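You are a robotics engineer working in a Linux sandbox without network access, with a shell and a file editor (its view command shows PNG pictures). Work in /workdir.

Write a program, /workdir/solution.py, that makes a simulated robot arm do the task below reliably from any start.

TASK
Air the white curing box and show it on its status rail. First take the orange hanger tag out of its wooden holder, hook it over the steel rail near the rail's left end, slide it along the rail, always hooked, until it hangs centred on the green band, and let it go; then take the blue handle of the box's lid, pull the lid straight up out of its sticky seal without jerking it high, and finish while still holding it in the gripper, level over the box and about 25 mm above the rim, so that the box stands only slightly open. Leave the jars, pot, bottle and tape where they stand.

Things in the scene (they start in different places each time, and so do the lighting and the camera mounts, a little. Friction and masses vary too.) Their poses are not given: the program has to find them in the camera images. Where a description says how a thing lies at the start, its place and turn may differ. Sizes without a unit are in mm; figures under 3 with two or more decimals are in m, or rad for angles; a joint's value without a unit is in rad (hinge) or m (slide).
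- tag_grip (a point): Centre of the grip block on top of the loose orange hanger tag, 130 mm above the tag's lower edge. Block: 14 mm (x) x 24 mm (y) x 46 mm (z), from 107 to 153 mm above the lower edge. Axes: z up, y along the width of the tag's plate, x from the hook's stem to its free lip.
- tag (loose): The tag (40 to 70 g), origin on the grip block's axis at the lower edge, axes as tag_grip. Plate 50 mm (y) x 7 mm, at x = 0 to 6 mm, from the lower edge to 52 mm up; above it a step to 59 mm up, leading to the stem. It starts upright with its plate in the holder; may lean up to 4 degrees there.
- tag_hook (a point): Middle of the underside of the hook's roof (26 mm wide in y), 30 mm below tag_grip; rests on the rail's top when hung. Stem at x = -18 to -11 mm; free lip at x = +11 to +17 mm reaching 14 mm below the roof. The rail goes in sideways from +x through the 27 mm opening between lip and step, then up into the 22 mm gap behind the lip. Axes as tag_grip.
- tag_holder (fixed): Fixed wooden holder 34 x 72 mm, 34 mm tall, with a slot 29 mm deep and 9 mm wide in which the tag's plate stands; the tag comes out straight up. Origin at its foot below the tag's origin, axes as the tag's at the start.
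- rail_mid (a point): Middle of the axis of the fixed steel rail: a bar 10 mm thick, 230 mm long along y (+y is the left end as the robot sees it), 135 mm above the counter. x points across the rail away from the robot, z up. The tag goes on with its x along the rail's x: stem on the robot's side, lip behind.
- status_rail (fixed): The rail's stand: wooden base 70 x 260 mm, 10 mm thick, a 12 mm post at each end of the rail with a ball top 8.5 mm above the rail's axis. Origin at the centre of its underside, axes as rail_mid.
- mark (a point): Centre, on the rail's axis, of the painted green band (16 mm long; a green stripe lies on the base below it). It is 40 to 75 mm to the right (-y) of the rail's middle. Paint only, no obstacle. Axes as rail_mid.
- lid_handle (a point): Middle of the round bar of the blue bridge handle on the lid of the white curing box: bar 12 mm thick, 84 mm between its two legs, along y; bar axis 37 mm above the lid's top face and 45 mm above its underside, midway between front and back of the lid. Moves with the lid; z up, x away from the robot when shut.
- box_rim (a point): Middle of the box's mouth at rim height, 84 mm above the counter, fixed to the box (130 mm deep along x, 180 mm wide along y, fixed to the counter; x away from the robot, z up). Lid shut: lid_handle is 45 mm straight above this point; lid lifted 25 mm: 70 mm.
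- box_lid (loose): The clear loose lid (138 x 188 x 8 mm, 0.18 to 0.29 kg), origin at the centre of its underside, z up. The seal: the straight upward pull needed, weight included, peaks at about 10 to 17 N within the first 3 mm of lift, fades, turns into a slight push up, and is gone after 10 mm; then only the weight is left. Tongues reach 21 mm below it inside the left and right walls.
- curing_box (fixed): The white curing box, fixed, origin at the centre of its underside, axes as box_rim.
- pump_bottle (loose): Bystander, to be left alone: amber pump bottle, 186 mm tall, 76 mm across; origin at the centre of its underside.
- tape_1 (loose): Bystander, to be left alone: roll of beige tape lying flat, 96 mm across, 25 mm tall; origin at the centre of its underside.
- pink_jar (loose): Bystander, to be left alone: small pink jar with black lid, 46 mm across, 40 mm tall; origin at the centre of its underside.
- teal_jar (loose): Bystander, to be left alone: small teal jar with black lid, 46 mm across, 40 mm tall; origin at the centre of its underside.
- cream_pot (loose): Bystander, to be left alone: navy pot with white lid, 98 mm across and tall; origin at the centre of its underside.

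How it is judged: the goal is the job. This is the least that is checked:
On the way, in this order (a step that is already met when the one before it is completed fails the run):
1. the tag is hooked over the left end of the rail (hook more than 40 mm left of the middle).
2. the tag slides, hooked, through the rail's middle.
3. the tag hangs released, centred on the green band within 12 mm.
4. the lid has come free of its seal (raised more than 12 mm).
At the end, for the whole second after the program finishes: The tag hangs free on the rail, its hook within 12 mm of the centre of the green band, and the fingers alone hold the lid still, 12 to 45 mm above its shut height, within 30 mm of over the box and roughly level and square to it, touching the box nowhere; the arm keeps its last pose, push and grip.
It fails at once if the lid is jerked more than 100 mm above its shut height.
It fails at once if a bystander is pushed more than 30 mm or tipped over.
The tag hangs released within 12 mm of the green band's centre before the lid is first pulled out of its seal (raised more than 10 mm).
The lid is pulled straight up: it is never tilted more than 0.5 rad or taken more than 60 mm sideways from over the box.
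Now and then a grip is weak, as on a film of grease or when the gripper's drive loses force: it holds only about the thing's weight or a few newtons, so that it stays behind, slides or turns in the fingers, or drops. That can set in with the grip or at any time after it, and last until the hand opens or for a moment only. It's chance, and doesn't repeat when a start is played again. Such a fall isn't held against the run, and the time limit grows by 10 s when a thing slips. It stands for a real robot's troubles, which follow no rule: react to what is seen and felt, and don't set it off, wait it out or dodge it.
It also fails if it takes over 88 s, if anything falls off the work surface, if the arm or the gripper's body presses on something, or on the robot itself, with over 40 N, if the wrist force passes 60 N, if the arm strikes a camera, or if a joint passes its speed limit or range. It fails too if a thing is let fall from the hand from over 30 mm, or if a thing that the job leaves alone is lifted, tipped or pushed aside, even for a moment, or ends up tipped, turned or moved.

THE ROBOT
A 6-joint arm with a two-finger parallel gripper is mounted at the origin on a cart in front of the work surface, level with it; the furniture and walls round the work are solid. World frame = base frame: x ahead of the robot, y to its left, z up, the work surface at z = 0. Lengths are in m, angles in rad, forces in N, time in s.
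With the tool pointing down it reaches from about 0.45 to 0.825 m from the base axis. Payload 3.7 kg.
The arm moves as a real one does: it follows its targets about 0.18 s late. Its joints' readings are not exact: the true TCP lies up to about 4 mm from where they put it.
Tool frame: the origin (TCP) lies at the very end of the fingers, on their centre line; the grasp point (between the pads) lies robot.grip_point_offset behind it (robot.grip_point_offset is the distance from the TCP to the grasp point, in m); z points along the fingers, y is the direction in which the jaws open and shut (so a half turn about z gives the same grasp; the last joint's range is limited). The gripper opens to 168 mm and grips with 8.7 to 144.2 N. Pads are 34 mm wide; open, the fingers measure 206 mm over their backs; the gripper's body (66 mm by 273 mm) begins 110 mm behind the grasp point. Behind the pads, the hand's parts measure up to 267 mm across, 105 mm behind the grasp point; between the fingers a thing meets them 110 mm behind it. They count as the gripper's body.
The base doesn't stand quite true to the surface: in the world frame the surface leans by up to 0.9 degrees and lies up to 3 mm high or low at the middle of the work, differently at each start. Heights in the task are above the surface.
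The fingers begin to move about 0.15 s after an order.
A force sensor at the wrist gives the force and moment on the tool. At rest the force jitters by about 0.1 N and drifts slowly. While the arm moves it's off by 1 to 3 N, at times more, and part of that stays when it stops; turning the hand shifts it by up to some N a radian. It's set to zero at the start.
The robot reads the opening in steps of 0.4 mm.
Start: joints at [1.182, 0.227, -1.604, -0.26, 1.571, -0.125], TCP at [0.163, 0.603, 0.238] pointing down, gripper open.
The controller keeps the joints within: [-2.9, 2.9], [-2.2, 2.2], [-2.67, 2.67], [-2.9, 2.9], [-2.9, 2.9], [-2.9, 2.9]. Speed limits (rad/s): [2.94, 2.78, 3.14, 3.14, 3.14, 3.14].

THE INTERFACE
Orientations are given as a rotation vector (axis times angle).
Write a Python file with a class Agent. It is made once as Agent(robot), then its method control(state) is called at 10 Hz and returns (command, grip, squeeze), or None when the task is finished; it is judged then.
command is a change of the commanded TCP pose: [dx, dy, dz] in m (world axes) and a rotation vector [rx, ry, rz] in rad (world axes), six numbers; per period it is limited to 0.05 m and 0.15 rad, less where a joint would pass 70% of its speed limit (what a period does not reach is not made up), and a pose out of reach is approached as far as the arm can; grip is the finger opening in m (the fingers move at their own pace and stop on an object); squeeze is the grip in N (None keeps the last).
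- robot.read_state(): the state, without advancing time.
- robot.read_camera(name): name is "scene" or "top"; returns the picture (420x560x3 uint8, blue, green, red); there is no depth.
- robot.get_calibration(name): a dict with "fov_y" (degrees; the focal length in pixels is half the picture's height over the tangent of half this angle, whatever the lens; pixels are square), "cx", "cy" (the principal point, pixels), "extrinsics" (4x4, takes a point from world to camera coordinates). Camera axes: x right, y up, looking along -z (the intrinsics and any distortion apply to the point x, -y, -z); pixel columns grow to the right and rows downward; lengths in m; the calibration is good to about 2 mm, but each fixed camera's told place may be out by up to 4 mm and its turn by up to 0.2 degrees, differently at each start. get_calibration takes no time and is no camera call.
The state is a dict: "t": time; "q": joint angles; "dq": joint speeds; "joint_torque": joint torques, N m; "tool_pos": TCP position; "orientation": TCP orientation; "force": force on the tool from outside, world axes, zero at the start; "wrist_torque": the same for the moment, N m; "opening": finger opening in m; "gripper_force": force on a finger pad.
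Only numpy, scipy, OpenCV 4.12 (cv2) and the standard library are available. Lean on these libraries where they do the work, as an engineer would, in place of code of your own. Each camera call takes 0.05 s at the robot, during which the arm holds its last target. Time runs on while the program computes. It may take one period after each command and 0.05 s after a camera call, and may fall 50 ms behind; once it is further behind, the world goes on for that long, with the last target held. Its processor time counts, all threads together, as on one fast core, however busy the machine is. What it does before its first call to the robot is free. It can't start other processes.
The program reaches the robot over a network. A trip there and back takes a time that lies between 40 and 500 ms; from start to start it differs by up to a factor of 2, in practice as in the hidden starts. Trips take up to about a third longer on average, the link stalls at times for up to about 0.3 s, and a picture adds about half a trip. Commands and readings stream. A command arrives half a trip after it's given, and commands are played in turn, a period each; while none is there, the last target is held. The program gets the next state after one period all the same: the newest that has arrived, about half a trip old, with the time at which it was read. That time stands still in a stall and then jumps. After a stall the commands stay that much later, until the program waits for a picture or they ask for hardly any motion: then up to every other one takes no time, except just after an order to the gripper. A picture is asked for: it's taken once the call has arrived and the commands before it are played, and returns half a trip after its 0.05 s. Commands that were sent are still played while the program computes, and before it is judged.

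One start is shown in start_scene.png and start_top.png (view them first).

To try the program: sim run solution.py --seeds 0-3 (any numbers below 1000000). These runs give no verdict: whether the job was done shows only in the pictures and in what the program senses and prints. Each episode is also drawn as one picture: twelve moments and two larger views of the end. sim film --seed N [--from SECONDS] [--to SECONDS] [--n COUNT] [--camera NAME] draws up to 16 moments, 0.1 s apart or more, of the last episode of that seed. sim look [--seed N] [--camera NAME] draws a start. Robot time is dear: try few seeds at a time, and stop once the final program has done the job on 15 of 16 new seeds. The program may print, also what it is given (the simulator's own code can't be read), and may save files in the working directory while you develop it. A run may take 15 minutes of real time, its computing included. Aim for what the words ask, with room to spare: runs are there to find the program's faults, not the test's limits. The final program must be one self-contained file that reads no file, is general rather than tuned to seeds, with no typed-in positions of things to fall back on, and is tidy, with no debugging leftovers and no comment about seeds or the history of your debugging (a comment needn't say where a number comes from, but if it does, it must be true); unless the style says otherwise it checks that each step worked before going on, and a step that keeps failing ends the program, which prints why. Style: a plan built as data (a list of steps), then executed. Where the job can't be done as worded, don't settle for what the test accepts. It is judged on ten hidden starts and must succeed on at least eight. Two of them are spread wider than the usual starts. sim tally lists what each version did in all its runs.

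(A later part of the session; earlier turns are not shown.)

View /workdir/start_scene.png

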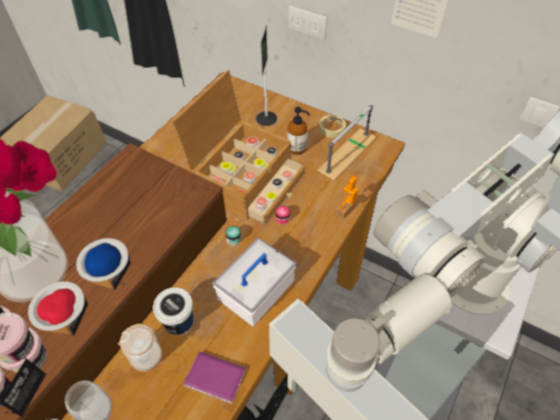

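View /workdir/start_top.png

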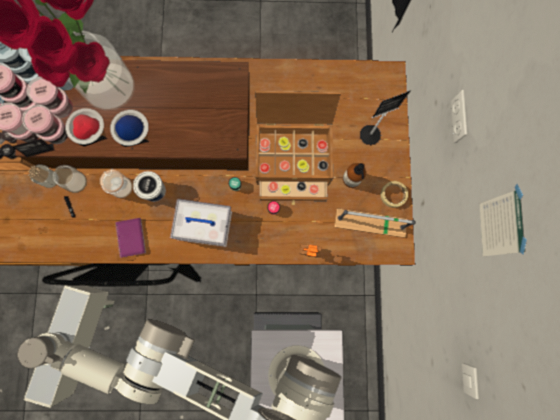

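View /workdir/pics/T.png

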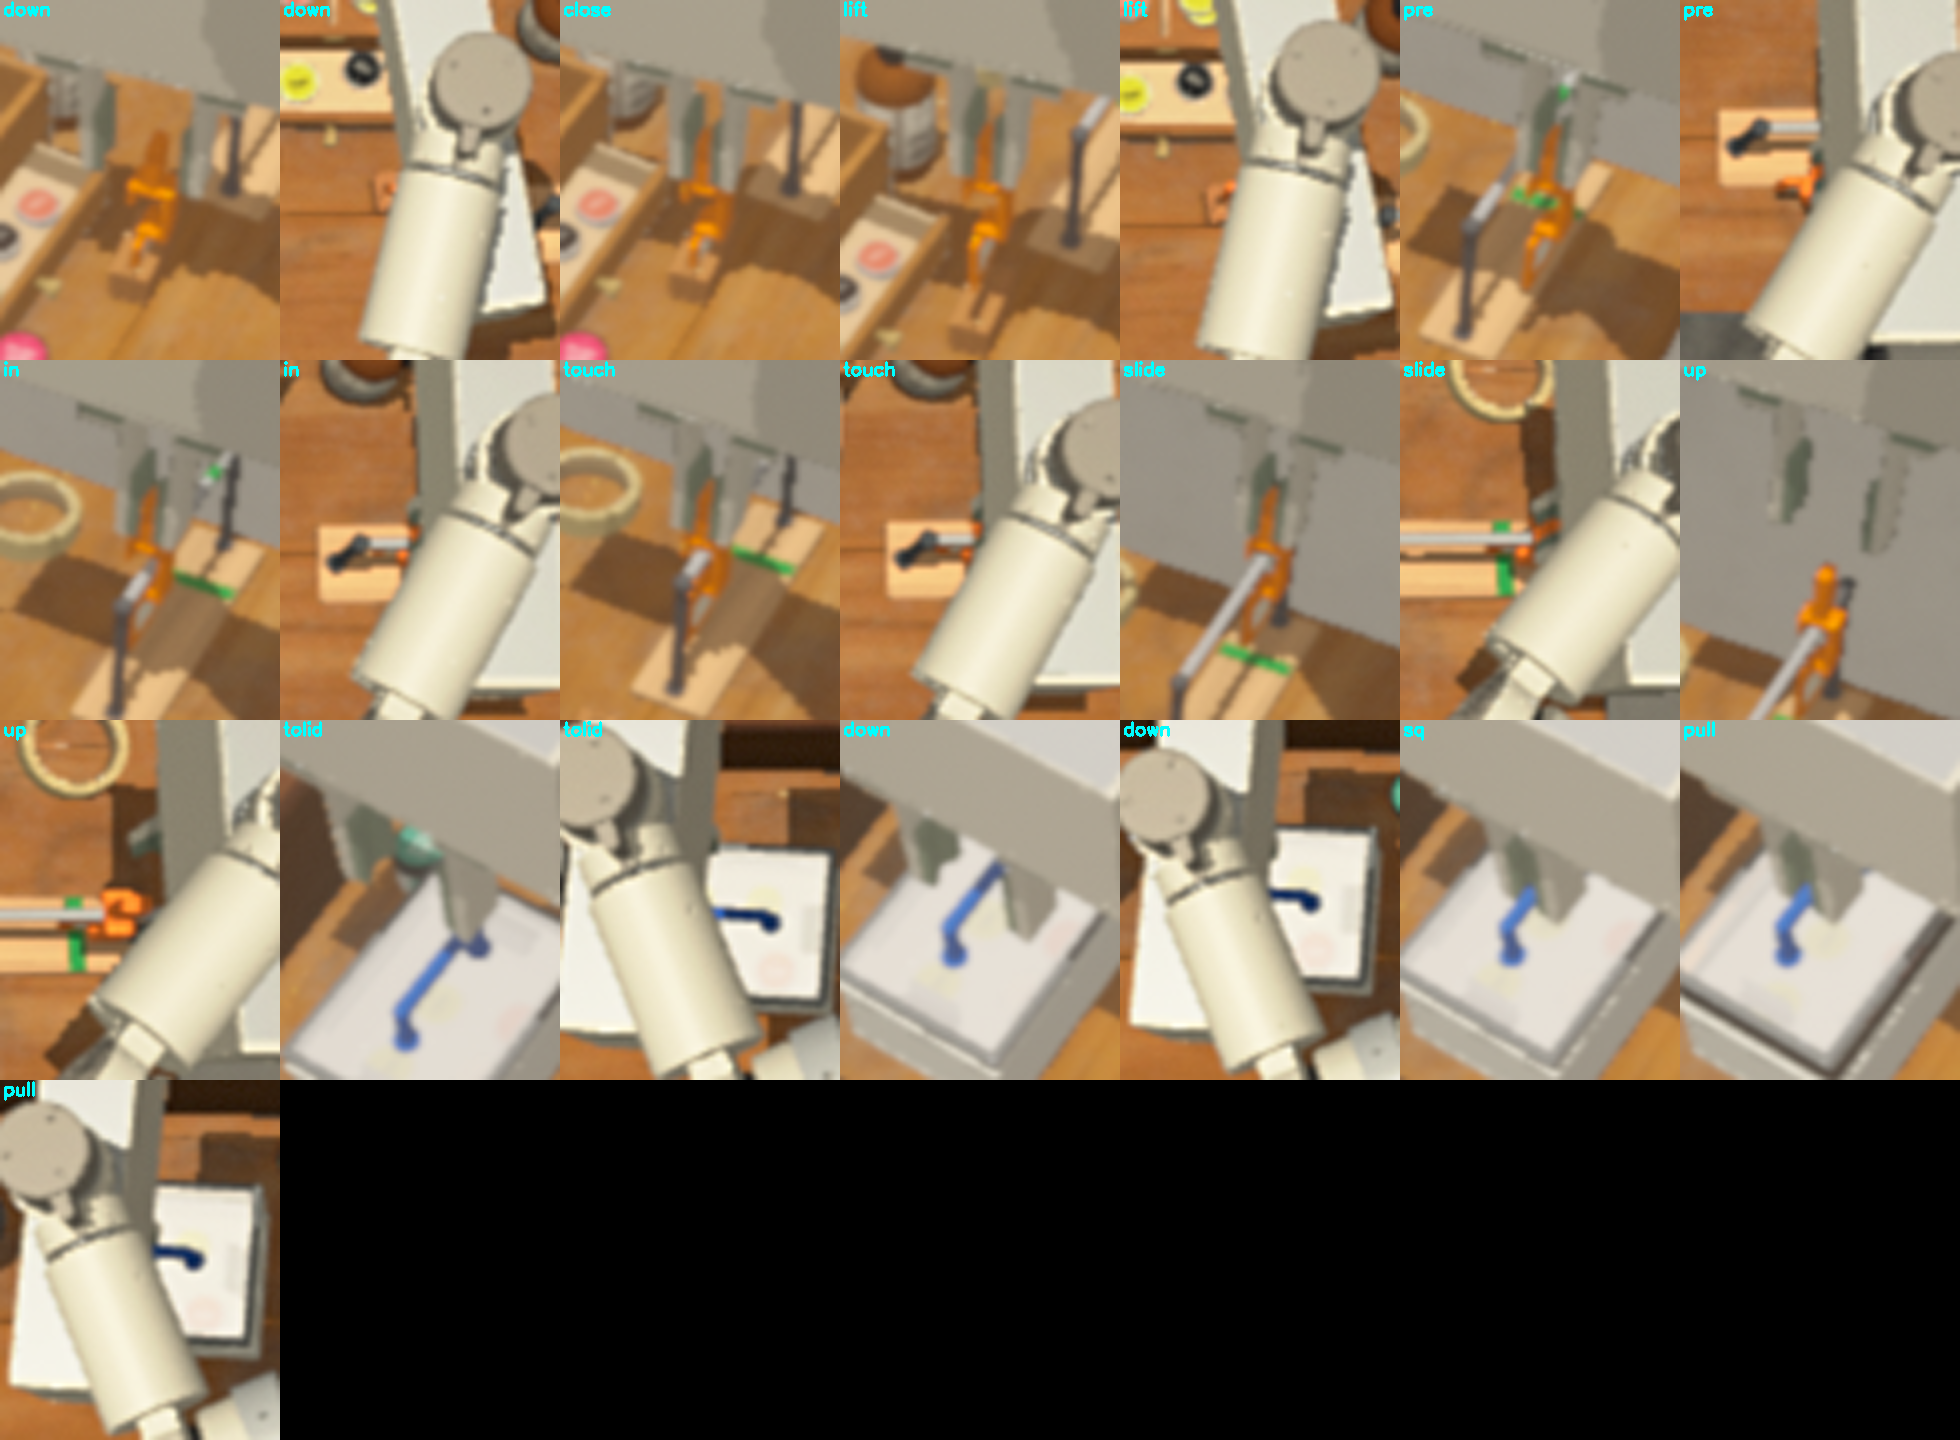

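```bash
cd /workdir; cat > solution.py <<'E'
"""Hang the tag on the green band of the status rail, then hold the curing box's lid ajar.

Things are found by fitting drawings of their known shapes to the two camera pictures. The job is
the list PLAN at the end of this file; every step checks its result, and names the recovery to run
if that check fails.
"""
from collections import Counter, namedtuple

import cv2
import numpy as np
from scipy.optimize import least_squares
from scipy.spatial.transform import Rotation

cv2.setNumThreads(1)

MM = 1e-3
PERIOD = 0.1

# Dimensions from the task description.
RAIL_Z = 0.135             # the rail's axis above the counter
HANDLE_Z = 0.129           # the handle's bar above the counter, lid shut
TAG_Z = 0.005              # the tag's lower edge above the counter, in its holder
RAIL_IN_MOUTH = 0.0725     # the rail's axis above the tag's lower edge, on its way into the hook
RAIL_IN_HOOK = 0.095       # the same when the tag hangs
BLOCK_WIDTH = 0.014
BAR_WIDTH = 0.012

# Choices.
TAG_GRASP = 0.118          # fingertips above the tag's lower edge
BAR_GRASP = 0.015          # fingertips below the bar's axis
HOOK_Y = 0.068             # where along the rail the tag goes on
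STAND_OFF = 0.042          # the tag's distance in front of the rail before it goes on
SLIDE_GAP = 0.002          # between the hook's roof and the rail while sliding
BAND_TOLERANCE = 0.005
LID_LIFT = 0.026
LID_TOLERANCE = 0.004
OPEN = 0.048
TRAVEL_Z = 0.24
LIGHT, FIRM = 14.0, 60.0   # squeeze, N
MAX_FAILURES = 4           # of any one step


class StepFailed(Exception):
    """A step did not have the effect it should have."""


# ---------------------------------------------------------------- geometry

def pose(position=(0, 0, 0), yaw=0.0, pitch=0.0, roll=0.0):
    """4x4 transform from a position and z-y-x angles."""
    matrix = np.eye(4)
    matrix[:3, :3] = Rotation.from_euler("ZYX", [yaw, pitch, roll]).as_matrix()
    matrix[:3, 3] = position
    return matrix


def shift(x=0.0, y=0.0, z=0.0):
    return pose((x, y, z))


def apply(matrix, points):
    return np.asarray(points) @ matrix[:3, :3].T + matrix[:3, 3]


def yaw_of(matrix):
    """Heading of a frame, taken from its y axis."""
    return np.arctan2(-matrix[0, 1], matrix[1, 1])


def at_height(matrix, z):
    return shift(z=z - matrix[2, 3]) @ matrix


def in_reach(point):
    return point[0] > 0.25 and np.hypot(point[0], point[1]) < 0.85


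# ---------------------------------------------------------------- shapes
# A model is a list of (colour class, points of a convex part), drawn in order.

def box(x, y, z):
    """Corners of a box given by its three ranges in mm."""
    return np.array([(a, b, c) for a in x for b in y for c in z]) * MM


def rod(start, end, radius):
    """Points on the two rims of a cylinder, given in mm."""
    start, end = np.array(start, float), np.array(end, float)
    across = np.linalg.svd([end - start])[2][1:]
    angles = np.arange(12) * np.pi / 6
    ring = radius * np.c_[np.cos(angles), np.sin(angles)] @ across
    return np.vstack([start + ring, end + ring]) * MM


def ball(centre, radius):
    """Points on a sphere, given in mm."""
    return (np.array(centre) + radius * Rotation.create_group("I").apply([0.2, 0.4, 0.894])) * MM


def shaded(name, x, y, z):
    """A box whose top may look different from its sides."""
    return [(name, box(x, y, z)), (name + " top", box(x, y, z[1:]))]


def placed(model, matrix):
    return [(name, apply(matrix, points)) for name, points in model]


TAG_UPPER = [((-18, 6), (-13, 13), (52, 59)),      # step
             ((-18, -11), (-13, 13), (59, 100)),   # stem
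             ((11, 17), (-13, 13), (86, 100)),     # lip
             ((-18, 17), (-13, 13), (100, 107)),   # roof
             ((-7, 7), (-12, 12), (107, 153))]     # grip block
TAG_FROM_ABOVE = [part for ranges in [((0, 6), (-25, 25), (29, 52)), *TAG_UPPER]
                  for part in shaded("tag", *ranges)]
HOLDER = shaded("holder", (-14, 20), (-36, 36), (-5, 29))
HANDLE = ([("foot", rod((0, y, -37), (0, y, -33), 9)) for y in (-42, 42)]
          + [("leg", rod((0, y, -33), (0, y, 0), 6)) for y in (-42, 42)]
          + [("bar", ball((0, y, 0), 6)) for y in (-42, 42)]
          + [("bar", rod((0, -42, 0), (0, 42, 0), 6))])
STAND_BASE = shaded("base", (-35, 35), (-130, 130), (-135, -125))
POSTS = [("post", rod((0, y, -125), (0, y, 0), 6)) for y in (-115, 115)]
BALLS = [("ball", ball((0, y, 0), 8.5)) for y in (-115, 115)]
# What of the shut hand lies between the scene camera and the thing it holds.
HAND_IN_FRONT = [("hand", np.vstack([box((-20, -7), (-9, 9), (0,)), box((-26, -7), (-17, 17), (25, 121))])),
                 ("hand", box((-137, 137), (-33, 33), (121, 200)))]


def tag_outline(lowest=0):
    """The tag from `lowest` mm upwards as the orange mask shows it: slimmer, and with a white label."""
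    def slim(ranges):
        return box(*[(low + 0.8, high - 0.8) for low, high in ranges])

    return ([("tag", slim(((-0.5, 6.5), (-25, 25), (lowest, 53)))),
             ("label", box((0,), (-23, 23), (max(lowest, 4), 48)))]
            + [("tag", slim(ranges)) for ranges in TAG_UPPER])


def stand_model(mark):
    """The rail's stand, origin at the rail's middle, its band `mark` metres along y."""
    right, left = mark / MM - 8, mark / MM + 8
    bars = [("rail", -108, right), ("band", right, left), ("rail", left, 108)]
    return (STAND_BASE + [("stripe", box((-35, 35), (right, left), (-125,)))] + POSTS + BALLS[:1]
            + [(name, rod((0, a, 0), (0, b, 0), 5)) for name, a, b in bars] + BALLS[1:])


def rail_in_front(y):
    """What of the stand lies between the scene camera and a tag hung at y."""
    return [("rail", rod((0, min(y / MM + 13, 110), 0), (0, 115, 0), 5)), POSTS[1], BALLS[1]]


# ---------------------------------------------------------------- fitting shapes to pictures

class View:
    """One picture with its camera model."""

    def __init__(self, image, calibration, correction):
        self.image, self.calibration = image, calibration
        self.to_camera = correction @ np.diag([1.0, -1, -1, 1]) @ np.array(calibration["extrinsics"])
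        self.to_world = np.linalg.inv(self.to_camera)
        self.focal = image.shape[0] / 2 / np.tan(np.radians(calibration["fov_y"]) / 2)
        self.centre = np.array([calibration["cx"], calibration["cy"]])

    def corrected(self, correction):
        return View(self.image, self.calibration, correction)

    def channels(self):
        return np.moveaxis(self.image.astype(np.float32) + 1, 2, 0)

    def project(self, points):
        local = apply(self.to_camera, points)
        return self.centre + self.focal * local[..., :2] / local[..., 2:]

    def sample(self, layer, points):
        """Values of a picture-sized layer at a 2-D array of world points."""
        return cv2.remap(layer, self.project(points).astype(np.float32), None, cv2.INTER_LINEAR)

    def unproject(self, pixels, z):
        """World points at height z that show at the given pixels."""
        flat = (np.asarray(pixels, float) - self.centre) / self.focal
        rays = np.insert(flat, 2, 1.0, axis=-1) @ self.to_world[:3, :3].T
        eye = self.to_world[:3, 3]
        return eye + rays * (z - eye[2]) / rays[..., 2:]

    def blobs(self, mask, z, min_pixels):
        """(centre, yaw of the long axis, length, width) of each blob in reach, taken as lying at height z."""
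        count, labels, stats, _ = cv2.connectedComponentsWithStats(mask.astype(np.uint8))
        for label in range(1, count):
            if stats[label, cv2.CC_STAT_AREA] >= min_pixels:
                points = self.unproject(np.argwhere(labels == label)[:, ::-1], z)
                spread, axes = np.linalg.eigh(np.cov(points[:, :2].T))
                width, length = np.sqrt(12 * np.abs(spread))
                if in_reach(points.mean(0)):
                    yield points.mean(0), np.arctan2(axes[1, 1], axes[0, 1]), length, width


class Patch:
    """The part of a view around a model, to be compared with drawings of that model."""

    FINE = 5      # drawing resolution per pixel
    BLUR = 0.6    # the cameras' softness, pixels

    def __init__(self, view, model, classes, margin):
        self.view, self.classes = view, classes
        pixels = view.project(np.vstack([points for name, points in model if name in classes]))
        limit = np.array(view.image.shape[1::-1])
        self.low = np.clip(pixels.min(0).astype(int) - margin, 0, limit - 2)
        high = np.clip(pixels.max(0).astype(int) + margin + 1, self.low + 2, limit)
        self.window = np.s_[self.low[1]:high[1], self.low[0]:high[0]]
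        self.size = high - self.low

    def draw(self, model):
        """Share of each pixel covered by each of the patch's classes; other classes only hide."""
        labels = np.zeros(self.size[::-1] * self.FINE, np.uint8)
        for name, points in model:
            fine = (self.view.project(points) - self.low + 0.5) * self.FINE - 0.5
            hull = cv2.convexHull(np.round(fine * 16).astype(np.int32))
            cv2.fillConvexPoly(labels, hull, self.classes.index(name) + 1 if name in self.classes else 0, shift=4)
        layers = [cv2.resize(cv2.compare(labels, k + 1, cv2.CMP_EQ), tuple(self.size),
                             interpolation=cv2.INTER_AREA) for k in range(len(self.classes))]
        cover = cv2.GaussianBlur(np.dstack(layers).astype(np.float32) / 255, (5, 5), self.BLUR)
        return cover.reshape(*self.size[::-1], -1)


class ColourPatch(Patch):
    """Compares in colour; each class takes the colour that suits the picture best."""

    # Brightness counts less than hue, so that shadows matter little.
    MIX = np.array([[0.2, 0.2, 0.2], [0.7, 0, -0.7], [-0.4, 0.8, -0.4]], np.float32).T / 12

    def __init__(self, view, model):
        super().__init__(view, model, sorted({name for name, _ in model}), 7)
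        image = np.ascontiguousarray(view.image[self.window])
        shape = (self.draw(model).sum(2) > 0.1).astype(np.uint8)
        hole = cv2.dilate(shape, np.ones((3, 3), np.uint8))
        self.near = cv2.dilate(shape, np.ones((7, 7), np.uint8)) > 0
        self.seen = image[self.near].astype(np.float32)
        self.behind = cv2.inpaint(image, hole, 3, cv2.INPAINT_TELEA)[self.near].astype(np.float32)

    def residual(self, model):
        cover = self.draw(model)[self.near]
        own = self.seen - (1 - cover.sum(1, keepdims=True)) * self.behind
        colours = np.linalg.solve(cover.T @ cover + 1e-3 * np.eye(len(self.classes)), cover.T @ own)
        return ((own - cover @ colours) @ self.MIX).ravel()

    def quality(self, model):
        """Share of the difference from the bare background that the model explains."""
        bare = (self.seen - self.behind) @ self.MIX
        return 1 - np.sum(self.residual(model) ** 2) / (np.sum(bare ** 2) + 1e-6)


class MaskPatch(Patch):
    """Compares the outline of some classes with a soft mask of the picture."""

    def __init__(self, view, model, mask, classes, margin=7):
        super().__init__(view, model, classes, margin)
        self.seen = cv2.GaussianBlur(mask[self.window], (5, 5), 0.5)

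    def residual(self, model):
        return (self.draw(model).sum(2) - self.seen).ravel() / 0.3

    def quality(self, model):
        """Agreement of the mask with the outline, on and just around it, 0 to 1."""
        drawn = self.draw(model).sum(2)
        seen = self.seen * cv2.dilate((drawn > 0.3).astype(np.uint8), np.ones((7, 7), np.uint8))
        return 2 * np.sum(drawn * seen) / (np.sum(drawn ** 2 + seen ** 2) + 1e-6)


def solve(residual, start, steps, iterations=10):
    """Robust least squares; `steps` are the parameter changes that show as about half a pixel."""
    start, steps = np.array(start, float), np.array(steps, float)

    def scaled(u):
        return residual(start + u * steps)

    def jacobian(u):
        return np.column_stack([scaled(u + e / 2) - scaled(u - e / 2) for e in np.eye(len(u))])

    result = least_squares(scaled, np.zeros(len(start)), jacobian, loss="soft_l1", x_scale=3.0,
                           max_nfev=iterations, ftol=2e-3, xtol=1e-2)
    return start + result.x * steps


def fit_colour(views, build, start, steps, rounds=2):
    """Fit the model build(parameters) to the views; returns the parameters and the fit's quality."""
    for _ in range(rounds):
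        patches = [ColourPatch(view, build(start)) for view in views]
        start = solve(lambda p: np.concatenate([patch.residual(build(p)) for patch in patches]), start, steps, 8)
    return start, min(patch.quality(build(start)) for patch in patches)


def fit_mask(view, mask, classes, build, starts, steps, spread):
    """Fit build(parameters) to a mask from the best of several starts.

    The parameters are expected within about `spread` of zero. Returns them and the fit's quality.
    """
    patch = MaskPatch(view, [part for p in starts for part in build(p)], mask, classes)
    start = max(starts, key=lambda p: patch.quality(build(p)))
    found = solve(lambda p: np.r_[patch.residual(build(p)), p / spread], start, steps, 15)
    return found, patch.quality(build(found))


def orangeness(view):
    """0 on wood and anything paler, 1 on the tag's pure orange, in light and in shade."""
    blue, green, red = view.channels()
    purity = 1 - blue / red
    warm = (green > 0.35 * red) & (green < 0.88 * red) & (red > 70)
    wood = np.median(purity[warm & (purity > 0.55)])
    tag = np.sort(purity[warm])[-60]
    return np.clip((purity - wood - 0.2 * (tag - wood)) / (0.6 * (tag - wood)), 0, 1) * warm


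def blueness(view):
    """1 on the handle's blue, 0 on the white lid, in light and in shade."""
    blue, green, red = view.channels()
    return np.clip(((blue - red) / (blue + 20) - 0.12) / 0.25, 0, 1) * (blue > 1.1 * green)


# ---------------------------------------------------------------- finding the things

def guess_rail(top):
    """(x, y, yaw, mark) of the base-sized rectangle round a green stripe that stands out brightest."""
    blue, green, red = top.channels()
    lead = green - np.maximum(red, blue)
    stripes = [blob[0] for blob in top.blobs((lead > 20) & (blue - red < lead), 0.01, 8)]
    if not stripes:
        raise StepFailed("the green stripe is not in the picture")
    along, across = np.linspace(-120, 120, 25), np.linspace(-28, 28, 16)

    def rectangle(x, y):
        return np.array([(side * x, a, 0) for side in (-1, 1) for a in along]
                        + [(a, side * y, 0) for side in (-1, 1) for a in across]) * MM

    rings = rectangle(29, 124), rectangle(41, 136)
    centres = np.array([(x, y, 0) for x in range(-28, 29, 4) for y in range(30, 87, 4)]) * MM
    candidates = []
    for stripe in stripes:
        for yaw in np.radians(np.arange(-45, 46, 3)):
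            turned = pose(stripe, yaw)
            inner, outer = [top.sample(green, apply(turned, centres[:, None] + ring)) for ring in rings]
            scores = np.clip(inner - outer, -40, 40).mean(1)
            candidates.append((scores.max(), turned @ pose(centres[scores.argmax()])))
    _, base = max(candidates, key=lambda candidate: candidate[0])
    marks = np.arange(-95, -20, 2)
    bands = np.array([[(x, y + dy, 0) for x in across for dy in (-5, 0, 5)] for y in marks]) * MM
    greenness = top.sample(np.maximum(lead, 0), apply(base, bands)).mean(1)
    return (*base[:2, 3], yaw_of(base), marks[greenness.argmax()] * MM)


def find_rail(top, scene):
    """The rail's (x, y, yaw) as each of the two cameras sees it, and the band's place along it."""
    def stand(p, mark):
        return placed(stand_model(mark), pose((p[0], p[1], RAIL_Z), p[2]))

    steps = (0.002, 0.002, 0.015, 0.002)
    (*from_top, mark), quality = fit_colour([top], lambda p: stand(p, p[3]), guess_rail(top), steps)
    if quality < 0.6:
        raise StepFailed("nothing in the picture looks like the rail")
    from_scene, _ = fit_colour([scene], lambda p: stand(p, mark), from_top, steps[:3])
    return from_top, from_scene, mark


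def find_handle(top, scene, z):
    """The handle's (x, y, yaw) as each of the two cameras sees it, if it is at height z."""
    def handle(p):
        return placed(HANDLE, pose((p[0], p[1], z), p[2]))

    steps = (0.002, 0.002, 0.03)
    fits = [fit_colour([top], handle, (*centre[:2], np.arctan(np.tan(yaw + np.pi / 2))), steps)
            for centre, yaw, length, width in top.blobs(blueness(top) > 0.7, z - 0.01, 30)
            if 0.07 < length < 0.16 and width < 0.045]
    from_top, quality = max(fits, key=lambda fit: fit[1], default=(None, 0))
    if quality < 0.6:
        raise StepFailed("nothing in the picture looks like the lid's handle")
    return from_top, fit_colour([scene], handle, from_top, steps, 3)[0]


def reconcile(views, sightings):
    """Adjust the camera mounts and the counter's plane, within their tolerances, until the views agree.

    sightings[k][c] is landmark k as camera c places it at its nominal height. Returns a correction
    for each camera, the counter's height as a function of place, and the landmarks.
    """
    sightings = np.array(sightings)
    nominal = sightings.mean(1)
    middle = nominal[:, :2].mean(0)
    spread = np.r_[([0.0025] * 3 + [np.radians(0.1)] * 3) * 2, 0.002, [np.radians(0.45)] * 2]

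    def unpack(u):
        p = u[:15] * spread

        def counter(point):
            return p[12] + (np.asarray(point)[..., :2] - middle) @ p[13:15]

        corrections = [pose(p[k:k + 3], *p[k + 3:k + 6]) for k in (0, 6)]
        return corrections, counter, nominal + np.c_[u[15:].reshape(-1, 2) * MM, counter(nominal)]

    def residual(u):
        corrections, _, points = unpack(u)
        errors = [view.corrected(correction).project(points) - view.project(sightings[:, c])
                  for c, (view, correction) in enumerate(zip(views, corrections))]
        return np.r_[u[:15], np.ravel(errors) / 0.25]

    return unpack(least_squares(residual, np.zeros(15 + 2 * len(nominal)), max_nfev=6).x)


def find_standing_tag(top, scene, counter):
    """Pose of the tag as it would stand bolt upright in its holder."""
    outline = tag_outline(29)
    mask = orangeness(scene)
    joined = cv2.morphologyEx((mask > 0.5).astype(np.uint8), cv2.MORPH_CLOSE, np.ones((5, 5), np.uint8))
    steps = (0.002, 0.002, 0.1, 0.025)
    usual_lean = -0.047

    def frame(p):
        return pose((p[0], p[1], TAG_Z + counter(p)), *p[2:])

    def side_error(patch, p):
        return np.r_[patch.residual(placed(outline, frame(p))), (p[3] - usual_lean) / 0.015]

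    def from_above(p):
        return placed(HOLDER, frame(p[:3])) + placed(TAG_FROM_ABOVE, frame(p))

    fits = []
    for centre, _, length, _ in scene.blobs(joined, 0.092, 90):
        if length < 0.25:
            patch = MaskPatch(scene, placed(outline, frame(centre[:2])), mask, ["tag"])
            for yaw in np.radians([-45, -10, 25, 60]):
                p = solve(lambda p: side_error(patch, p), (*centre[:2], yaw, usual_lean), steps, 8)
                fits.append((patch.quality(placed(outline, frame(p))), p, patch))
    quality, found, side = max(fits, key=lambda fit: fit[0], default=(0, None, None))
    if quality < 0.8:
        raise StepFailed("nothing in the picture looks like the tag in its holder")
    above = ColourPatch(top, from_above(found))
    found = solve(lambda p: np.r_[side_error(side, p), 1.5 * above.residual(from_above(p))], found, steps)
    return frame(found[:3])


def tag_in_hand(scene, hand, hold, lowest=0):
    """The held tag's pose in the hand's frame, given the pose `hold` it had before; None if not seen.

    One camera cannot tell depth, so the tag is taken to move only across the jaws (which stands for
    the error between camera and arm), along the fingers, and by turning between the pads.
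    """
    outline, front = tag_outline(lowest), placed(HAND_IN_FRONT, hand)

    def moved(p):
        return pose((p[0], 0, p[1] + 0.015), roll=p[2]) @ shift(z=-0.015) @ hold

    starts = [(0, z, roll) for z in np.arange(-0.03, 0.011, 0.01) for roll in (-0.5, -0.25, 0, 0.25, 0.5)]
    found, quality = fit_mask(scene, orangeness(scene), ["tag"], lambda p: placed(outline, hand @ moved(p)) + front,
                              starts, (0.002, 0.002, 0.03), (0.01, 0.01, 0.02))
    return moved(found) if quality > 0.7 else None


def tag_in_holder(scene, upright):
    """Whether the tag stands in its holder."""
    outline = tag_outline(29)
    found, quality = fit_mask(scene, orangeness(scene), ["tag"],
                              lambda p: placed(outline, upright @ pose((p[0], p[1], 0), pitch=p[2])),
                              [(0, 0, -0.05), (0, 0, 0.05)], (0.002, 0.002, 0.025), (0.003, 0.003, 0.05))
    return quality > 0.8 and np.hypot(*found[:2]) < 0.008


def tag_on_rail(scene, rail):
    """Where along the rail the tag hangs; None if it does not."""
    outline = tag_outline()

    def hanging(p):
        tag = pose((p[0], p[1], 0), p[2], p[3]) @ shift(z=-RAIL_IN_HOOK)
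        return placed(placed(outline, tag) + rail_in_front(p[1]), rail)

    starts = [(0, y, 0, pitch) for y in np.arange(-0.09, 0.091, 0.01) for pitch in (-0.15, 0, 0.15)]
    found, quality = fit_mask(scene, orangeness(scene), ["tag"], hanging, starts,
                              (0.002, 0.002, 0.1, 0.03), (0.003, np.inf, 0.05, 0.1))
    return found[1] if quality > 0.7 and abs(found[0]) < 0.009 else None


def handle_in_hand(scene, hand):
    """The held handle's position in the hand's frame, taken as moving across the jaws and along the fingers."""
    front = placed(HAND_IN_FRONT, hand)
    found, quality = fit_mask(scene, blueness(scene), ["foot", "leg", "bar"],
                              lambda p: placed(HANDLE, hand @ shift(p[0], 0, BAR_GRASP + p[1])) + front,
                              [(0, z) for z in np.arange(-0.03, 0.011, 0.005)], (0.002, 0.002), (0.01, 0.02))
    if quality < 0.5:
        raise StepFailed("the handle is not seen in the fingers")
    return np.array([found[0], 0, BAR_GRASP + found[1]])


# ---------------------------------------------------------------- moving

class Arm:
    """Motions as generators that yield one command per period.

    Poses are those of the hand: origin at the TCP, x the way the jaws move, z back up the fingers.
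    """

    TOOL_IN_HAND = np.array([[0.0, 1, 0], [1, 0, 0], [0, 0, -1]])
    TURN_SPEED = 0.8     # rad/s
    STIFFNESS = 5000.0   # roughly, N/m
    BUMP = 20.0          # N

    def __init__(self, state):
        self.state = state
        self.target = self.measured()
        self.grip, self.squeeze = OPEN, LIGHT
        self.held_width = None

    def measured(self):
        hand = pose(self.state["tool_pos"])
        hand[:3, :3] = Rotation.from_rotvec(self.state["orientation"]).as_matrix() @ self.TOOL_IN_HAND.T
        return hand

    def force(self):
        return np.array(self.state["force"])

    def holds(self, width):
        return width - 0.003 < self.state["opening"] < width + 0.008

    def command(self, target):
        """Order one period's motion, and notice if the thing in the fingers has gone."""
        turn = Rotation.from_matrix(target[:3, :3] @ self.target[:3, :3].T).as_rotvec()
        step = np.r_[target[:3, 3] - self.target[:3, 3], turn]
        self.target = target
        yield step
        if self.held_width and self.state["opening"] < self.held_width / 2:
            self.held_width = None
            raise StepFailed("it slipped out of the fingers")

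    def wait(self, seconds):
        for _ in range(round(seconds / PERIOD)):
            yield from self.command(self.target)

    def move(self, goal, speed, max_force=BUMP):
        """Go straight to a pose, easing in and out; `speed` is the mean speed."""
        start, rest = self.target, self.force()
        line = goal[:3, 3] - start[:3, 3]
        turn = Rotation.from_matrix(goal[:3, :3] @ start[:3, :3].T).as_rotvec()
        length = np.linalg.norm(line)
        duration = max(length / speed, np.linalg.norm(turn) / self.TURN_SPEED, np.sqrt(4 * length), PERIOD)
        for u in np.linspace(0, 1, int(np.ceil(duration / PERIOD)) + 1)[1:]:
            share = u * u * (3 - 2 * u)
            target = pose(start[:3, 3] + share * line)
            target[:3, :3] = Rotation.from_rotvec(share * turn).as_matrix() @ start[:3, :3]
            yield from self.command(target)
            if np.linalg.norm(self.force() - rest) > max_force:
                yield from self.command(self.measured())
                raise StepFailed("the hand ran into something")

    def settle(self, tolerance=0.002):
        """Wait until the readings show the arm at rest at its target."""
        began = self.state["t"]
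        while True:
            yield from self.wait(PERIOD)
            error = np.linalg.norm(self.state["tool_pos"] - self.target[:3, 3])
            if error < tolerance and np.abs(self.state["dq"]).max() < 0.015:
                return
            if self.state["t"] > began + 2.5:
                if error < 2 * tolerance:
                    return
                raise StepFailed(f"the arm stays {error / MM:.0f} mm from its target")

    def travel(self, goal):
        """Rise, cross over everything on the counter while keeping off the base, and stop above a pose."""
        if self.target[2, 3] < TRAVEL_Z - 0.01:
            yield from self.move(at_height(self.target, TRAVEL_Z), 0.15)
        above = at_height(goal, TRAVEL_Z)
        ends = np.array([self.target[:3, 3], above[:3, 3]])
        middle = ends.mean(0)
        radius, wanted = np.linalg.norm(middle[:2]), np.linalg.norm(ends[:, :2], axis=1).min()
        if radius < min(wanted, 0.45) - 0.01:
            middle[:2] *= 0.5 / radius
            yield from self.move(pose(middle, yaw_of(above)), 0.35)
        yield from self.move(above, 0.3)

    def touch_down(self, depth):
        """Creep down at most `depth` until the load is felt, and return to where it began. Whether it was."""
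        yield from self.settle()
        yield from self.wait(0.2)
        rest, start = self.force()[2], self.target
        for z in np.r_[np.arange(0, depth, 0.0003), [depth] * 8]:
            yield from self.command(shift(z=-z) @ start)
            if self.force()[2] - rest > 2.5:
                yield from self.command(at_height(start, self.state["tool_pos"][2]))
                return True
        return False

    def grasp(self, width):
        """Shut lightly on a thing, giving way across the jaws until the fingers do not push it aside."""
        yield from self.settle()
        yield from self.wait(0.2)
        rest, began = self.force(), self.state["t"]
        self.grip, self.squeeze = 0.0, LIGHT
        while self.state["gripper_force"] < 0.7 * LIGHT or self.state["opening"] > OPEN - 0.005:
            if self.state["t"] > began + 2.5:
                raise StepFailed("the fingers do not grip")
            yield from self.wait(PERIOD)
        yield from self.wait(0.2)
        for _ in range(4):
            push = (self.force() - rest) @ self.target[:3, 0]
            if abs(push) < 3:
                break
            yield from self.move(self.target @ shift(np.clip(push / self.STIFFNESS, -0.003, 0.003)), 0.02, np.inf)
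            yield from self.wait(0.9)
        if not self.holds(width):
            raise StepFailed(f"the fingers shut to {self.state['opening'] / MM:.0f} mm")
        self.held_width = width

    def release(self):
        self.held_width, self.grip = None, OPEN
        began = self.state["t"]
        while self.state["opening"] < OPEN - 0.005:
            if self.state["t"] > began + 3:
                raise StepFailed("the fingers do not open")
            yield from self.wait(PERIOD)


# ---------------------------------------------------------------- the steps

class Job:
    """The steps and recoveries of the plan, and what they have learnt about the scene."""

    def __init__(self, robot, arm):
        self.robot, self.arm = robot, arm
        self.corrections = {"top": np.eye(4), "scene": np.eye(4)}
        self.counter = None     # its height as a function of place
        self.rail = self.mark = self.standing_tag = self.shut_handle = self.handle = None
        self.hold = None        # the tag's pose in the hand's frame
        self.bar = None         # the handle's position in the hand's frame
        self.bias = 0.0         # how much further along x the camera sees things than the arm feels them
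        self.tag_y = None       # where along the rail the tag is; None until it is hooked

    def look(self, name):
        return View(self.robot.read_camera(name), self.robot.get_calibration(name), self.corrections[name])

    def look_when_still(self, name):
        yield from self.arm.wait(0.4)
        return self.look(name)

    def hand_at_rail(self, x, y, rail_in_tag):
        """The hand's pose that puts the tag upright at (x, y) of the rail's frame."""
        return self.rail @ shift(x, y, -rail_in_tag) @ np.linalg.inv(self.hold)

    def survey(self):
        self.corrections = {"top": np.eye(4), "scene": np.eye(4)}
        yield from self.arm.wait(PERIOD)
        views = [self.look(name) for name in self.corrections]
        *rails, self.mark = find_rail(*views)
        handles = find_handle(*views, HANDLE_Z)
        sightings = [[(*p[:2], RAIL_Z) for p in rails], [(*p[:2], HANDLE_Z) for p in handles]]
        corrections, self.counter, (rail, handle) = reconcile(views, sightings)
        self.corrections = dict(zip(self.corrections, corrections))
        self.rail = pose(rail, np.mean([p[2] for p in rails]))
        self.shut_handle = self.handle = pose(handle, np.mean([p[2] for p in handles]))
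        self.standing_tag = find_standing_tag(*map(View.corrected, views, corrections), self.counter)

    def grasp_tag(self):
        hand = self.standing_tag @ shift(z=TAG_GRASP)
        yield from self.arm.travel(hand)
        yield from self.arm.move(hand, 0.08)
        yield from self.arm.grasp(BLOCK_WIDTH)
        self.hold = shift(z=-TAG_GRASP)

    def ease_tag_up(self):
        """Lift the tag part of the way out of its slot, and see that it comes along."""
        rise = 0.016
        yield from self.arm.move(shift(z=rise) @ self.arm.target, 0.04)
        scene = yield from self.look_when_still("scene")
        seen = tag_in_hand(scene, self.arm.target, self.hold, 29 - rise / MM)
        if seen is None or seen[2, 3] < self.hold[2, 3] - 0.007:
            raise StepFailed("the tag stays behind in its holder")

    def carry_tag(self):
        """Take the tag to the front of the rail: low and round the left post if that way is clear."""
        start = np.linalg.inv(self.rail) @ self.arm.target
        corners = [(-STAND_OFF, HOOK_Y)]
        if not self.way_is_clear([start[:2, 3], *corners]):
            corners.insert(0, (-STAND_OFF - 0.005, 0.16))
        height = 0.08
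        if not self.way_is_clear([start[:2, 3], *corners]):
            corners, height = corners[-1:], 0.18
        z = self.counter(self.rail[:3, 3]) + height + TAG_GRASP
        yield from self.arm.move(at_height(self.arm.target, z), 0.1)
        for x, y in corners:
            yield from self.arm.move(at_height(self.rail @ shift(x, y), z), 0.2)
        yield from self.arm.move(self.hand_at_rail(-STAND_OFF, HOOK_Y, RAIL_IN_MOUTH), 0.15)

    def way_is_clear(self, corners):
        """Whether a tag carried low along this line of the rail's frame misses the stand and the box."""
        way = np.vstack([np.linspace(a, b, 30) for a, b in zip(corners, corners[1:])])
        from_rail = np.hypot(way[:, 0], np.maximum(np.abs(way[:, 1]) - 0.115, 0))
        in_box = apply(np.linalg.inv(self.shut_handle) @ self.rail, np.insert(way, 2, 0, axis=1))
        from_box = np.linalg.norm(np.maximum(np.abs(in_box[:, :2]) - (0.069, 0.094), 0), axis=1)
        return min(from_rail.min(), from_box.min()) > 0.04

    def line_up_tag(self):
        """See how the tag sits in the fingers, and put the mouth of its hook level with the rail."""
        for _ in range(3):
            scene = yield from self.look_when_still("scene")
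            seen = tag_in_hand(scene, self.arm.target, self.hold)
            if seen is None:
                raise StepFailed("the tag is not seen in the fingers")
            change = (np.linalg.inv(self.hold) @ seen @ shift(z=RAIL_IN_MOUTH))[:3, 3] - (0, 0, RAIL_IN_MOUTH)
            self.hold, self.bias = seen, seen[0, 3]
            yield from self.arm.move(self.hand_at_rail(-STAND_OFF, HOOK_Y, RAIL_IN_MOUTH), 0.05)
            if np.linalg.norm(change[1:]) < 0.007:
                return
            self.arm.squeeze = FIRM
        raise StepFailed("the tag keeps moving in the fingers")

    def hook_tag(self):
        yield from self.arm.move(self.hand_at_rail(0, HOOK_Y, RAIL_IN_MOUTH), 0.04, 7)
        yield from self.arm.wait(0.1)
        yield from self.arm.move(self.hand_at_rail(0, HOOK_Y, RAIL_IN_HOOK - 0.005), 0.03, 10)
        if not (yield from self.arm.touch_down(0.013)):
            raise StepFailed("the rail is not felt under the hook")
        self.tag_y = HOOK_Y

    def slide_tag(self):
        """Slide the hooked tag to the band, just clear of the rail, and set it down there."""
        yield from self.arm.move(shift(z=SLIDE_GAP) @ self.arm.target, 0.02, np.inf)
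        yield from self.arm.settle()
        along = (self.mark - self.tag_y) * self.rail[:3, 1]
        yield from self.arm.move(pose(along) @ self.arm.target, 0.045, 12)
        self.tag_y = self.mark
        yield from self.arm.touch_down(SLIDE_GAP + 0.004)

    def let_go_of_tag(self):
        yield from self.arm.wait(0.2)
        self.tag_y = yield from self.leave_and_find_on_rail()
        if self.tag_y is None:
            raise StepFailed("the tag is not seen on the rail")
        if abs(self.tag_y - self.mark) > BAND_TOLERANCE:
            raise StepFailed(f"the tag hangs {(self.tag_y - self.mark) / MM:+.0f} mm from the band")

    def leave_and_find_on_rail(self):
        yield from self.arm.release()
        yield from self.arm.move(at_height(self.arm.target, TRAVEL_Z + 0.02), 0.1, np.inf)
        scene = yield from self.look_when_still("scene")
        return tag_on_rail(scene, self.rail)

    def grasp_lid(self):
        hand = shift(-self.bias) @ self.handle @ shift(z=-BAR_GRASP)
        yield from self.arm.travel(hand)
        yield from self.arm.move(hand, 0.08)
        yield from self.arm.grasp(BAR_WIDTH)
        self.arm.squeeze = FIRM
        scene = yield from self.look_when_still("scene")
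        self.bar = handle_in_hand(scene, self.arm.target)

    def pull_lid(self):
        """Pull straight up; a lid that lay askew is then set level over the box."""
        rise = self.shut_handle[2, 3] + LID_LIFT - self.handle[2, 3]
        goal = shift(z=LID_LIFT) @ self.shut_handle @ np.linalg.inv(self.handle) @ self.arm.target
        yield from self.arm.move(shift(z=rise) @ self.arm.target, 0.012, 35)
        yield from self.arm.move(goal, 0.03)
        yield from self.arm.settle()

    def check_lid(self):
        """See that the lid has come up with the fingers and is not creeping down in them."""
        sags = []
        for _ in range(2):
            scene = yield from self.look_when_still("scene")
            sags.append(self.bar[2] - handle_in_hand(scene, self.arm.target)[2])
            if abs(sags[-1]) > LID_TOLERANCE or sags[-1] - sags[0] > 0.001:
                raise StepFailed(f"the lid has slid {sags[-1] / MM:.0f} mm in the fingers")
        yield from self.arm.wait(PERIOD)
        if self.arm.state["gripper_force"] < FIRM / 2:
            raise StepFailed("the grip has lost its force")

    # Recoveries: each returns the name of the step to go on with.

    def look_again(self):
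        yield from self.arm.wait(0.3)
        return "survey"

    def put_tag_back(self):
        """Lower the tag into the slot that it has not left, for a fresh grip."""
        if self.arm.held_width:
            z = self.standing_tag[2, 3] + TAG_GRASP + 0.003
            yield from self.arm.move(at_height(self.arm.target, z), 0.03)
            yield from self.arm.wait(0.2)
        return (yield from self.find_tag_again())

    def back_off_rail(self):
        """After a failed try at the rail: regrip a tag that is hooked after all, else line it up anew."""
        if not self.arm.held_width:
            return (yield from self.find_tag_again())
        scene = yield from self.look_when_still("scene")
        self.hold = seen if (seen := tag_in_hand(scene, self.arm.target, self.hold)) is not None else self.hold
        x, _, z = apply(np.linalg.inv(self.rail) @ self.arm.target @ self.hold, (0, 0, RAIL_IN_HOOK))
        if abs(x) < 0.007 and abs(z) < 0.007:
            return (yield from self.find_tag_again())
        for stop in (x, -STAND_OFF):
            yield from self.arm.move(self.hand_at_rail(stop, HOOK_Y, RAIL_IN_MOUTH), 0.04)
        return "line up tag"

    def find_tag_again(self):
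        """Let go, see where the tag is, and take it up from there."""
        self.tag_y = yield from self.leave_and_find_on_rail()
        if self.tag_y is not None:
            self.hold = shift(self.bias, 0, -TAG_GRASP)
            hand = self.hand_at_rail(0, self.tag_y, RAIL_IN_HOOK)
            yield from self.arm.travel(hand)
            yield from self.arm.move(hand, 0.06)
            yield from self.arm.grasp(BLOCK_WIDTH)
            return "slide tag"
        if tag_in_holder(self.look("scene"), self.standing_tag):
            return "grasp tag"
        raise StepFailed("the tag is neither in its holder nor on the rail")

    def find_lid_again(self):
        """Set the lid down, let go, and look from aside at how it lies."""
        if self.arm.held_width:
            z = self.shut_handle[2, 3] - BAR_GRASP + 0.008
            try:
                yield from self.arm.move(at_height(self.arm.target, min(z, self.arm.target[2, 3])), 0.012, 6)
            except StepFailed:
                pass    # it has come to rest, or left the fingers
        yield from self.arm.release()
        aside = pose(self.shut_handle[:3, 3] + (0, -0.24, 0), yaw_of(self.shut_handle))
        yield from self.arm.travel(aside)
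        views = [(yield from self.look_when_still("top")), self.look("scene")]
        z = self.shut_handle[2, 3]
        (x, y, yaw), _ = find_handle(*views, z)

        def handle(p):
            return placed(HANDLE, pose(p[:3], *p[3:]))

        found, _ = fit_colour(views, handle, (x, y, z + 0.005, yaw, 0, 0), (0.002,) * 3 + (0.03, 0.06, 0.03), 3)
        tilts = [angle if abs(angle) > 0.06 else 0 for angle in found[4:]]
        self.handle = pose(found[:3], found[3], *tilts)
        return "grasp lid"


# ---------------------------------------------------------------- the plan

Step = namedtuple("Step", "name action recovery")

PLAN = [
    Step("survey", Job.survey, Job.look_again),
    Step("grasp tag", Job.grasp_tag, Job.put_tag_back),
    Step("ease tag up", Job.ease_tag_up, Job.put_tag_back),
    Step("carry tag", Job.carry_tag, Job.back_off_rail),
    Step("line up tag", Job.line_up_tag, Job.back_off_rail),
    Step("hook tag", Job.hook_tag, Job.back_off_rail),
    Step("slide tag", Job.slide_tag, Job.find_tag_again),
    Step("let go of tag", Job.let_go_of_tag, Job.find_tag_again),
    Step("grasp lid", Job.grasp_lid, Job.find_lid_again),
    Step("pull lid", Job.pull_lid, Job.find_lid_again),
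    Step("check lid", Job.check_lid, Job.find_lid_again),
]


def execute(plan, job):
    """Run the steps in turn; after a failure, run the step's recovery and go on where that says."""
    names = [step.name for step in plan]
    failures = Counter()
    index, recovering = 0, False
    while index < len(plan):
        step = plan[index]
        try:
            if recovering:
                index = names.index((yield from step.recovery(job)))
            else:
                yield from step.action(job)
                index += 1
            recovering = False
        except StepFailed as failure:
            print(f"{job.arm.state['t']:.1f} s, {step.name}: {failure}")
            failures[step.name] += 1
            if failures[step.name] >= MAX_FAILURES:
                print(f"Giving up: '{step.name}' keeps failing.")
                return
            recovering = True
    print("Done: the tag hangs on the green band and the lid is held ajar.")


class Agent:
    def __init__(self, robot):
        self.arm = Arm(robot.read_state())
        self.job = Job(robot, self.arm)
        self.commands = execute(PLAN, self.job)

    def control(self, state):
        self.arm.state = state
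        command = next(self.commands, None)
        return None if command is None else (command, self.arm.grip, self.arm.squeeze)
E
cat > devtail.py <<'E'

# ---- development wrapper
import pickle,os,time
np.set_printoptions(precision=1,suppress=True,linewidth=200)
LOG=[];PICS=[];CUR=['',None];FITS=[]
def _wrap(name,f):
    def g(job):
        CUR[0]=name; t0=job.arm.state['t']; n0=len(LOG)
        try: r=yield from f(job)
        finally:
            F=np.array([l[1]['force'] for l in LOG[n0:]] or [[0,0,0]])
            print(f"  [{t0:.1f}] {name} Fmax {np.linalg.norm(F,axis=1).max():.1f}",*FITS); FITS.clear()
        return r
    return g
PLAN[:]=[Step(s.name,_wrap(s.name,s.action),_wrap('RECOVER '+s.name,s.recovery)) for s in PLAN]
_fm=fit_mask
def fit_mask(view,mask,classes,build,*a):
    p,q=_fm(view,mask,classes,build,*a); FITS.append(f'fit{p*1e3} q{q:.2f}'); PICS[-1]['fits'].append((build(p),classes,q)); return p,q
_td=Arm.touch_down
def td(s,d):
    z=s.target[2,3]; r=yield from _td(s,d); FITS.append(f'touch {r} {(z-s.target[2,3])*1e3:.1f}'); return r
Arm.touch_down=td
_look=Job.look
def look(s,n):
    v=_look(s,n); PICS.append(dict(step=CUR[0],n=n,im=v.image,cal=v.calibration,fix=s.corrections[n],hand=s.arm.target,fits=[])); return v
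Job.look=look
_ctl=Agent.control
def ctl(s,st):
    CUR[1]=s; inject(s,st); r=_ctl(s,st); LOG.append((CUR[0],st,s.arm.target,s.arm.grip))
    if r is not None: r=alter(s,st,r)
    if r is None or st['t']>86 and len(LOG)%10==0:
        j=s.job; fn=f'data/r{int(time.time())%1000000}_{os.getpid()}.pkl'
        if r is None: j.look('scene'); j.look('top')
        pickle.dump((LOG,PICS,dict(rail=j.rail,mark=j.mark,tag=j.standing_tag,handle=j.shut_handle)),open(fn,'wb'))
        if j.standing_tag is not None: print(fn,'mark %.1f'%(j.mark*1e3),'rail',j.rail[:3,3]*1e3,'tag',j.standing_tag[:3,3]*1e3,'%.0f'%np.degrees(yaw_of(j.standing_tag)),'q3 %.2f'%min(l[1]['q'][2] for l in LOG),'Fz %.1f'%st['force'][2])
    return r
Agent.control=ctl
def inject(s,st): pass
def alter(s,st,r): return r
E
cat solution.py devtail.py > dev.py; time sim run dev.py --seeds 0-3
```

```text
seed 0: ran (36.93 s, 1.55 s of it while the program computed)
  peaks (forces smoothed over 0.04 s; joint_speed as a share of its limit): {'wrist_N': 13.38, 'joint_speed': 0.39}
  printed:
      [0.0] survey Fmax 0.0
      [0.0] grasp tag Fmax 3.5
      [7.3] ease tag up Fmax 5.1 fit[  0.   -2.4 -18.3] q0.90
      [8.2] carry tag Fmax 4.0
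      [10.8] line up tag Fmax 2.2 fit[-1.2  3.6  8.7] q0.88
      [11.7] hook tag Fmax 2.6 touch True 1.0
      [15.2] slide tag Fmax 8.2 touch True 3.1
      [21.1] let go of tag Fmax 9.5 fit[  0.7 -60.8 229.7 -11.7] q0.89
      [23.4] grasp lid Fmax 9.9 fit[0.1 3.9] q0.91
      [30.8] pull lid Fmax 13.8
      [33.6] check lid Fmax 3.0 fit[0.  4.7] q0.91 fit[-0.4  5.7] q0.91
    Done: the tag hangs on the green band and the lid is held ajar.
    data/r216852_1339.pkl mark -60.7 rail [ 524.5 -282.3  133. ] tag [550.5 -61.8   4.3] 10 q3 -2.13 Fz -2.5
seed 1: ran (70.22 s, 2.34 s of it while the program computed)
  peaks (forces smoothed over 0.04 s; joint_speed as a share of its limit): {'wrist_N': 12.51, 'joint_speed': 0.37}
  printed:
      [0.0] survey Fmax 0.0
      [0.0] grasp tag Fmax 2.9
      [6.8] ease tag up Fmax 1.8 fit[  0.6 -14.5 -12.2] q0.84
    7.5 s, ease tag up: the tag stays behind in its holder
      [7.5] RECOVER ease tag up Fmax 1.9 fit[   1.6  -89.3  197.2 -204.3] q0.00 fit[  0.8  -0.7 -52.8] q0.99
      [11.0] grasp tag Fmax 2.7
      [14.9] ease tag up Fmax 3.5 fit[0.1 3.5 6.4] q0.78
      [15.7] carry tag Fmax 3.1
      [18.3] line up tag Fmax 1.4 fit[  0.3   0.7 -15.2] q0.75
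      [19.1] hook tag Fmax 3.7 touch True 4.1
      [23.7] slide tag Fmax 8.1 touch True 1.9
      [29.4] let go of tag Fmax 7.9 fit[  1.5 -66.8 282.7  -6.9] q0.87
      [31.7] grasp lid Fmax 3.7 fit[-2.1  5.9] q0.82
      [37.9] pull lid Fmax 12.8
      [40.6] check lid Fmax 2.2 fit[-3.7  8.7] q0.81 fit[-3.   7.1] q0.81
    41.7 s, check lid: the lid has slid -1 mm in the fingers
      [41.7] RECOVER check lid Fmax 7.0
      [46.4] grasp lid Fmax 4.1 fit[0. 0.] q0.80
      [51.8] pull lid Fmax 3.0
      [53.9] check lid Fmax 2.1 fit[-2.4  6. ] q0.81
    54.3 s, check lid: the lid has slid -6 mm in the fingers
      [54.3] RECOVER check lid Fmax 7.2
      [59.0] grasp lid Fmax 4.3 fit[-4.3  9.2] q0.81
      [64.2] pull lid Fmax 3.3
      [66.9] check lid Fmax 2.2 fit[-4.1  8.8] q0.82 fit[-3.8  8.5] q0.83
    Done: the tag hangs on the green band and the lid is held ajar.
    data/r216895_1341.pkl mark -69.0 rail [ 617.8 -282.   134.1] tag [458.3  61.    5.4] -1 q3 -2.33 Fz -1.9
seed 2: ran (36.57 s, 1.8 s of it while the program computed)
  peaks (forces smoothed over 0.04 s; joint_speed as a share of its limit): {'wrist_N': 13.5, 'joint_speed': 0.38}
  printed:
      [0.0] survey Fmax 0.0
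      [0.0] grasp tag Fmax 3.5
      [7.2] ease tag up Fmax 5.6 fit[  1.1   0.4 -13.6] q0.82
      [8.1] carry tag Fmax 3.0
      [11.0] line up tag Fmax 1.5 fit[  2.8   2.3 -16.7] q0.82
      [11.9] hook tag Fmax 3.5 touch True 2.7
      [16.0] slide tag Fmax 8.5 touch True 3.3
      [22.0] let go of tag Fmax 7.4 fit[  0.7 -59.8 248.  -38.7] q0.88
      [24.2] grasp lid Fmax 3.6 fit[0.7 3.4] q0.90
      [30.3] pull lid Fmax 13.7
      [33.0] check lid Fmax 2.7 fit[0.1 4.7] q0.90 fit[0.6 3.8] q0.90
    Done: the tag hangs on the green band and the lid is held ajar.
    data/r216850_1346.pkl mark -60.5 rail [ 473.  -260.1  131.9] tag [478.3  86.5   4.5] 8 q3 -2.27 Fz -2.7
seed 3: ran (46.0 s, 1.48 s of it while the program computed)
  peaks (forces smoothed over 0.04 s; joint_speed as a share of its limit): {'wrist_N': 13.27, 'joint_speed': 0.35}
  printed:
      [0.0] survey Fmax 0.0
      [0.1] grasp tag Fmax 3.6
      [7.3] ease tag up Fmax 3.3 fit[-0.   2.2 14.2] q0.90
      [8.1] carry tag Fmax 4.0
      [10.8] line up tag Fmax 2.1 fit[0.7 4.7 4.2] q0.82
      [11.6] hook tag Fmax 2.4 touch False 13.0
    19.2 s, hook tag: the rail is not felt under the hook
      [19.2] RECOVER hook tag Fmax 2.5 fit[  0.4  10.9 -12.6] q0.68
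      [21.7] line up tag Fmax 1.9 fit[-0.2 10.  -3.1] q0.78 fit[-0.2  0.9  5.4] q0.80
      [23.2] hook tag Fmax 1.8 touch True 2.0
      [27.0] slide tag Fmax 3.9 touch True 2.8
      [32.2] let go of tag Fmax 6.2 fit[  3.2 -47.2 225.7  75.9] q0.84
      [34.5] grasp lid Fmax 3.4 fit[1.3 3.6] q0.92
      [40.4] pull lid Fmax 13.3
      [43.0] check lid Fmax 3.5 fit[0.8 3.9] q0.92 fit[0.9 3.9] q0.93
    Done: the tag hangs on the green band and the lid is held ajar.
    data/r216865_1350.pkl mark -47.1 rail [ 448.6 -255.9  135. ] tag [517.7 -88.8   4.8] -18 q3 -2.34 Fz -3.2
seed 0 drawn, picture: /workdir/pics/film_23_0.png
seed 1 drawn, picture: /workdir/pics/film_23_1.png
seed 2 drawn, picture: /workdir/pics/film_23_2.png
seed 3 drawn, picture: /workdir/pics/film_23_3.png
4 run

real	2m26.002s
user	0m0.059s
sys	0m0.024s
```

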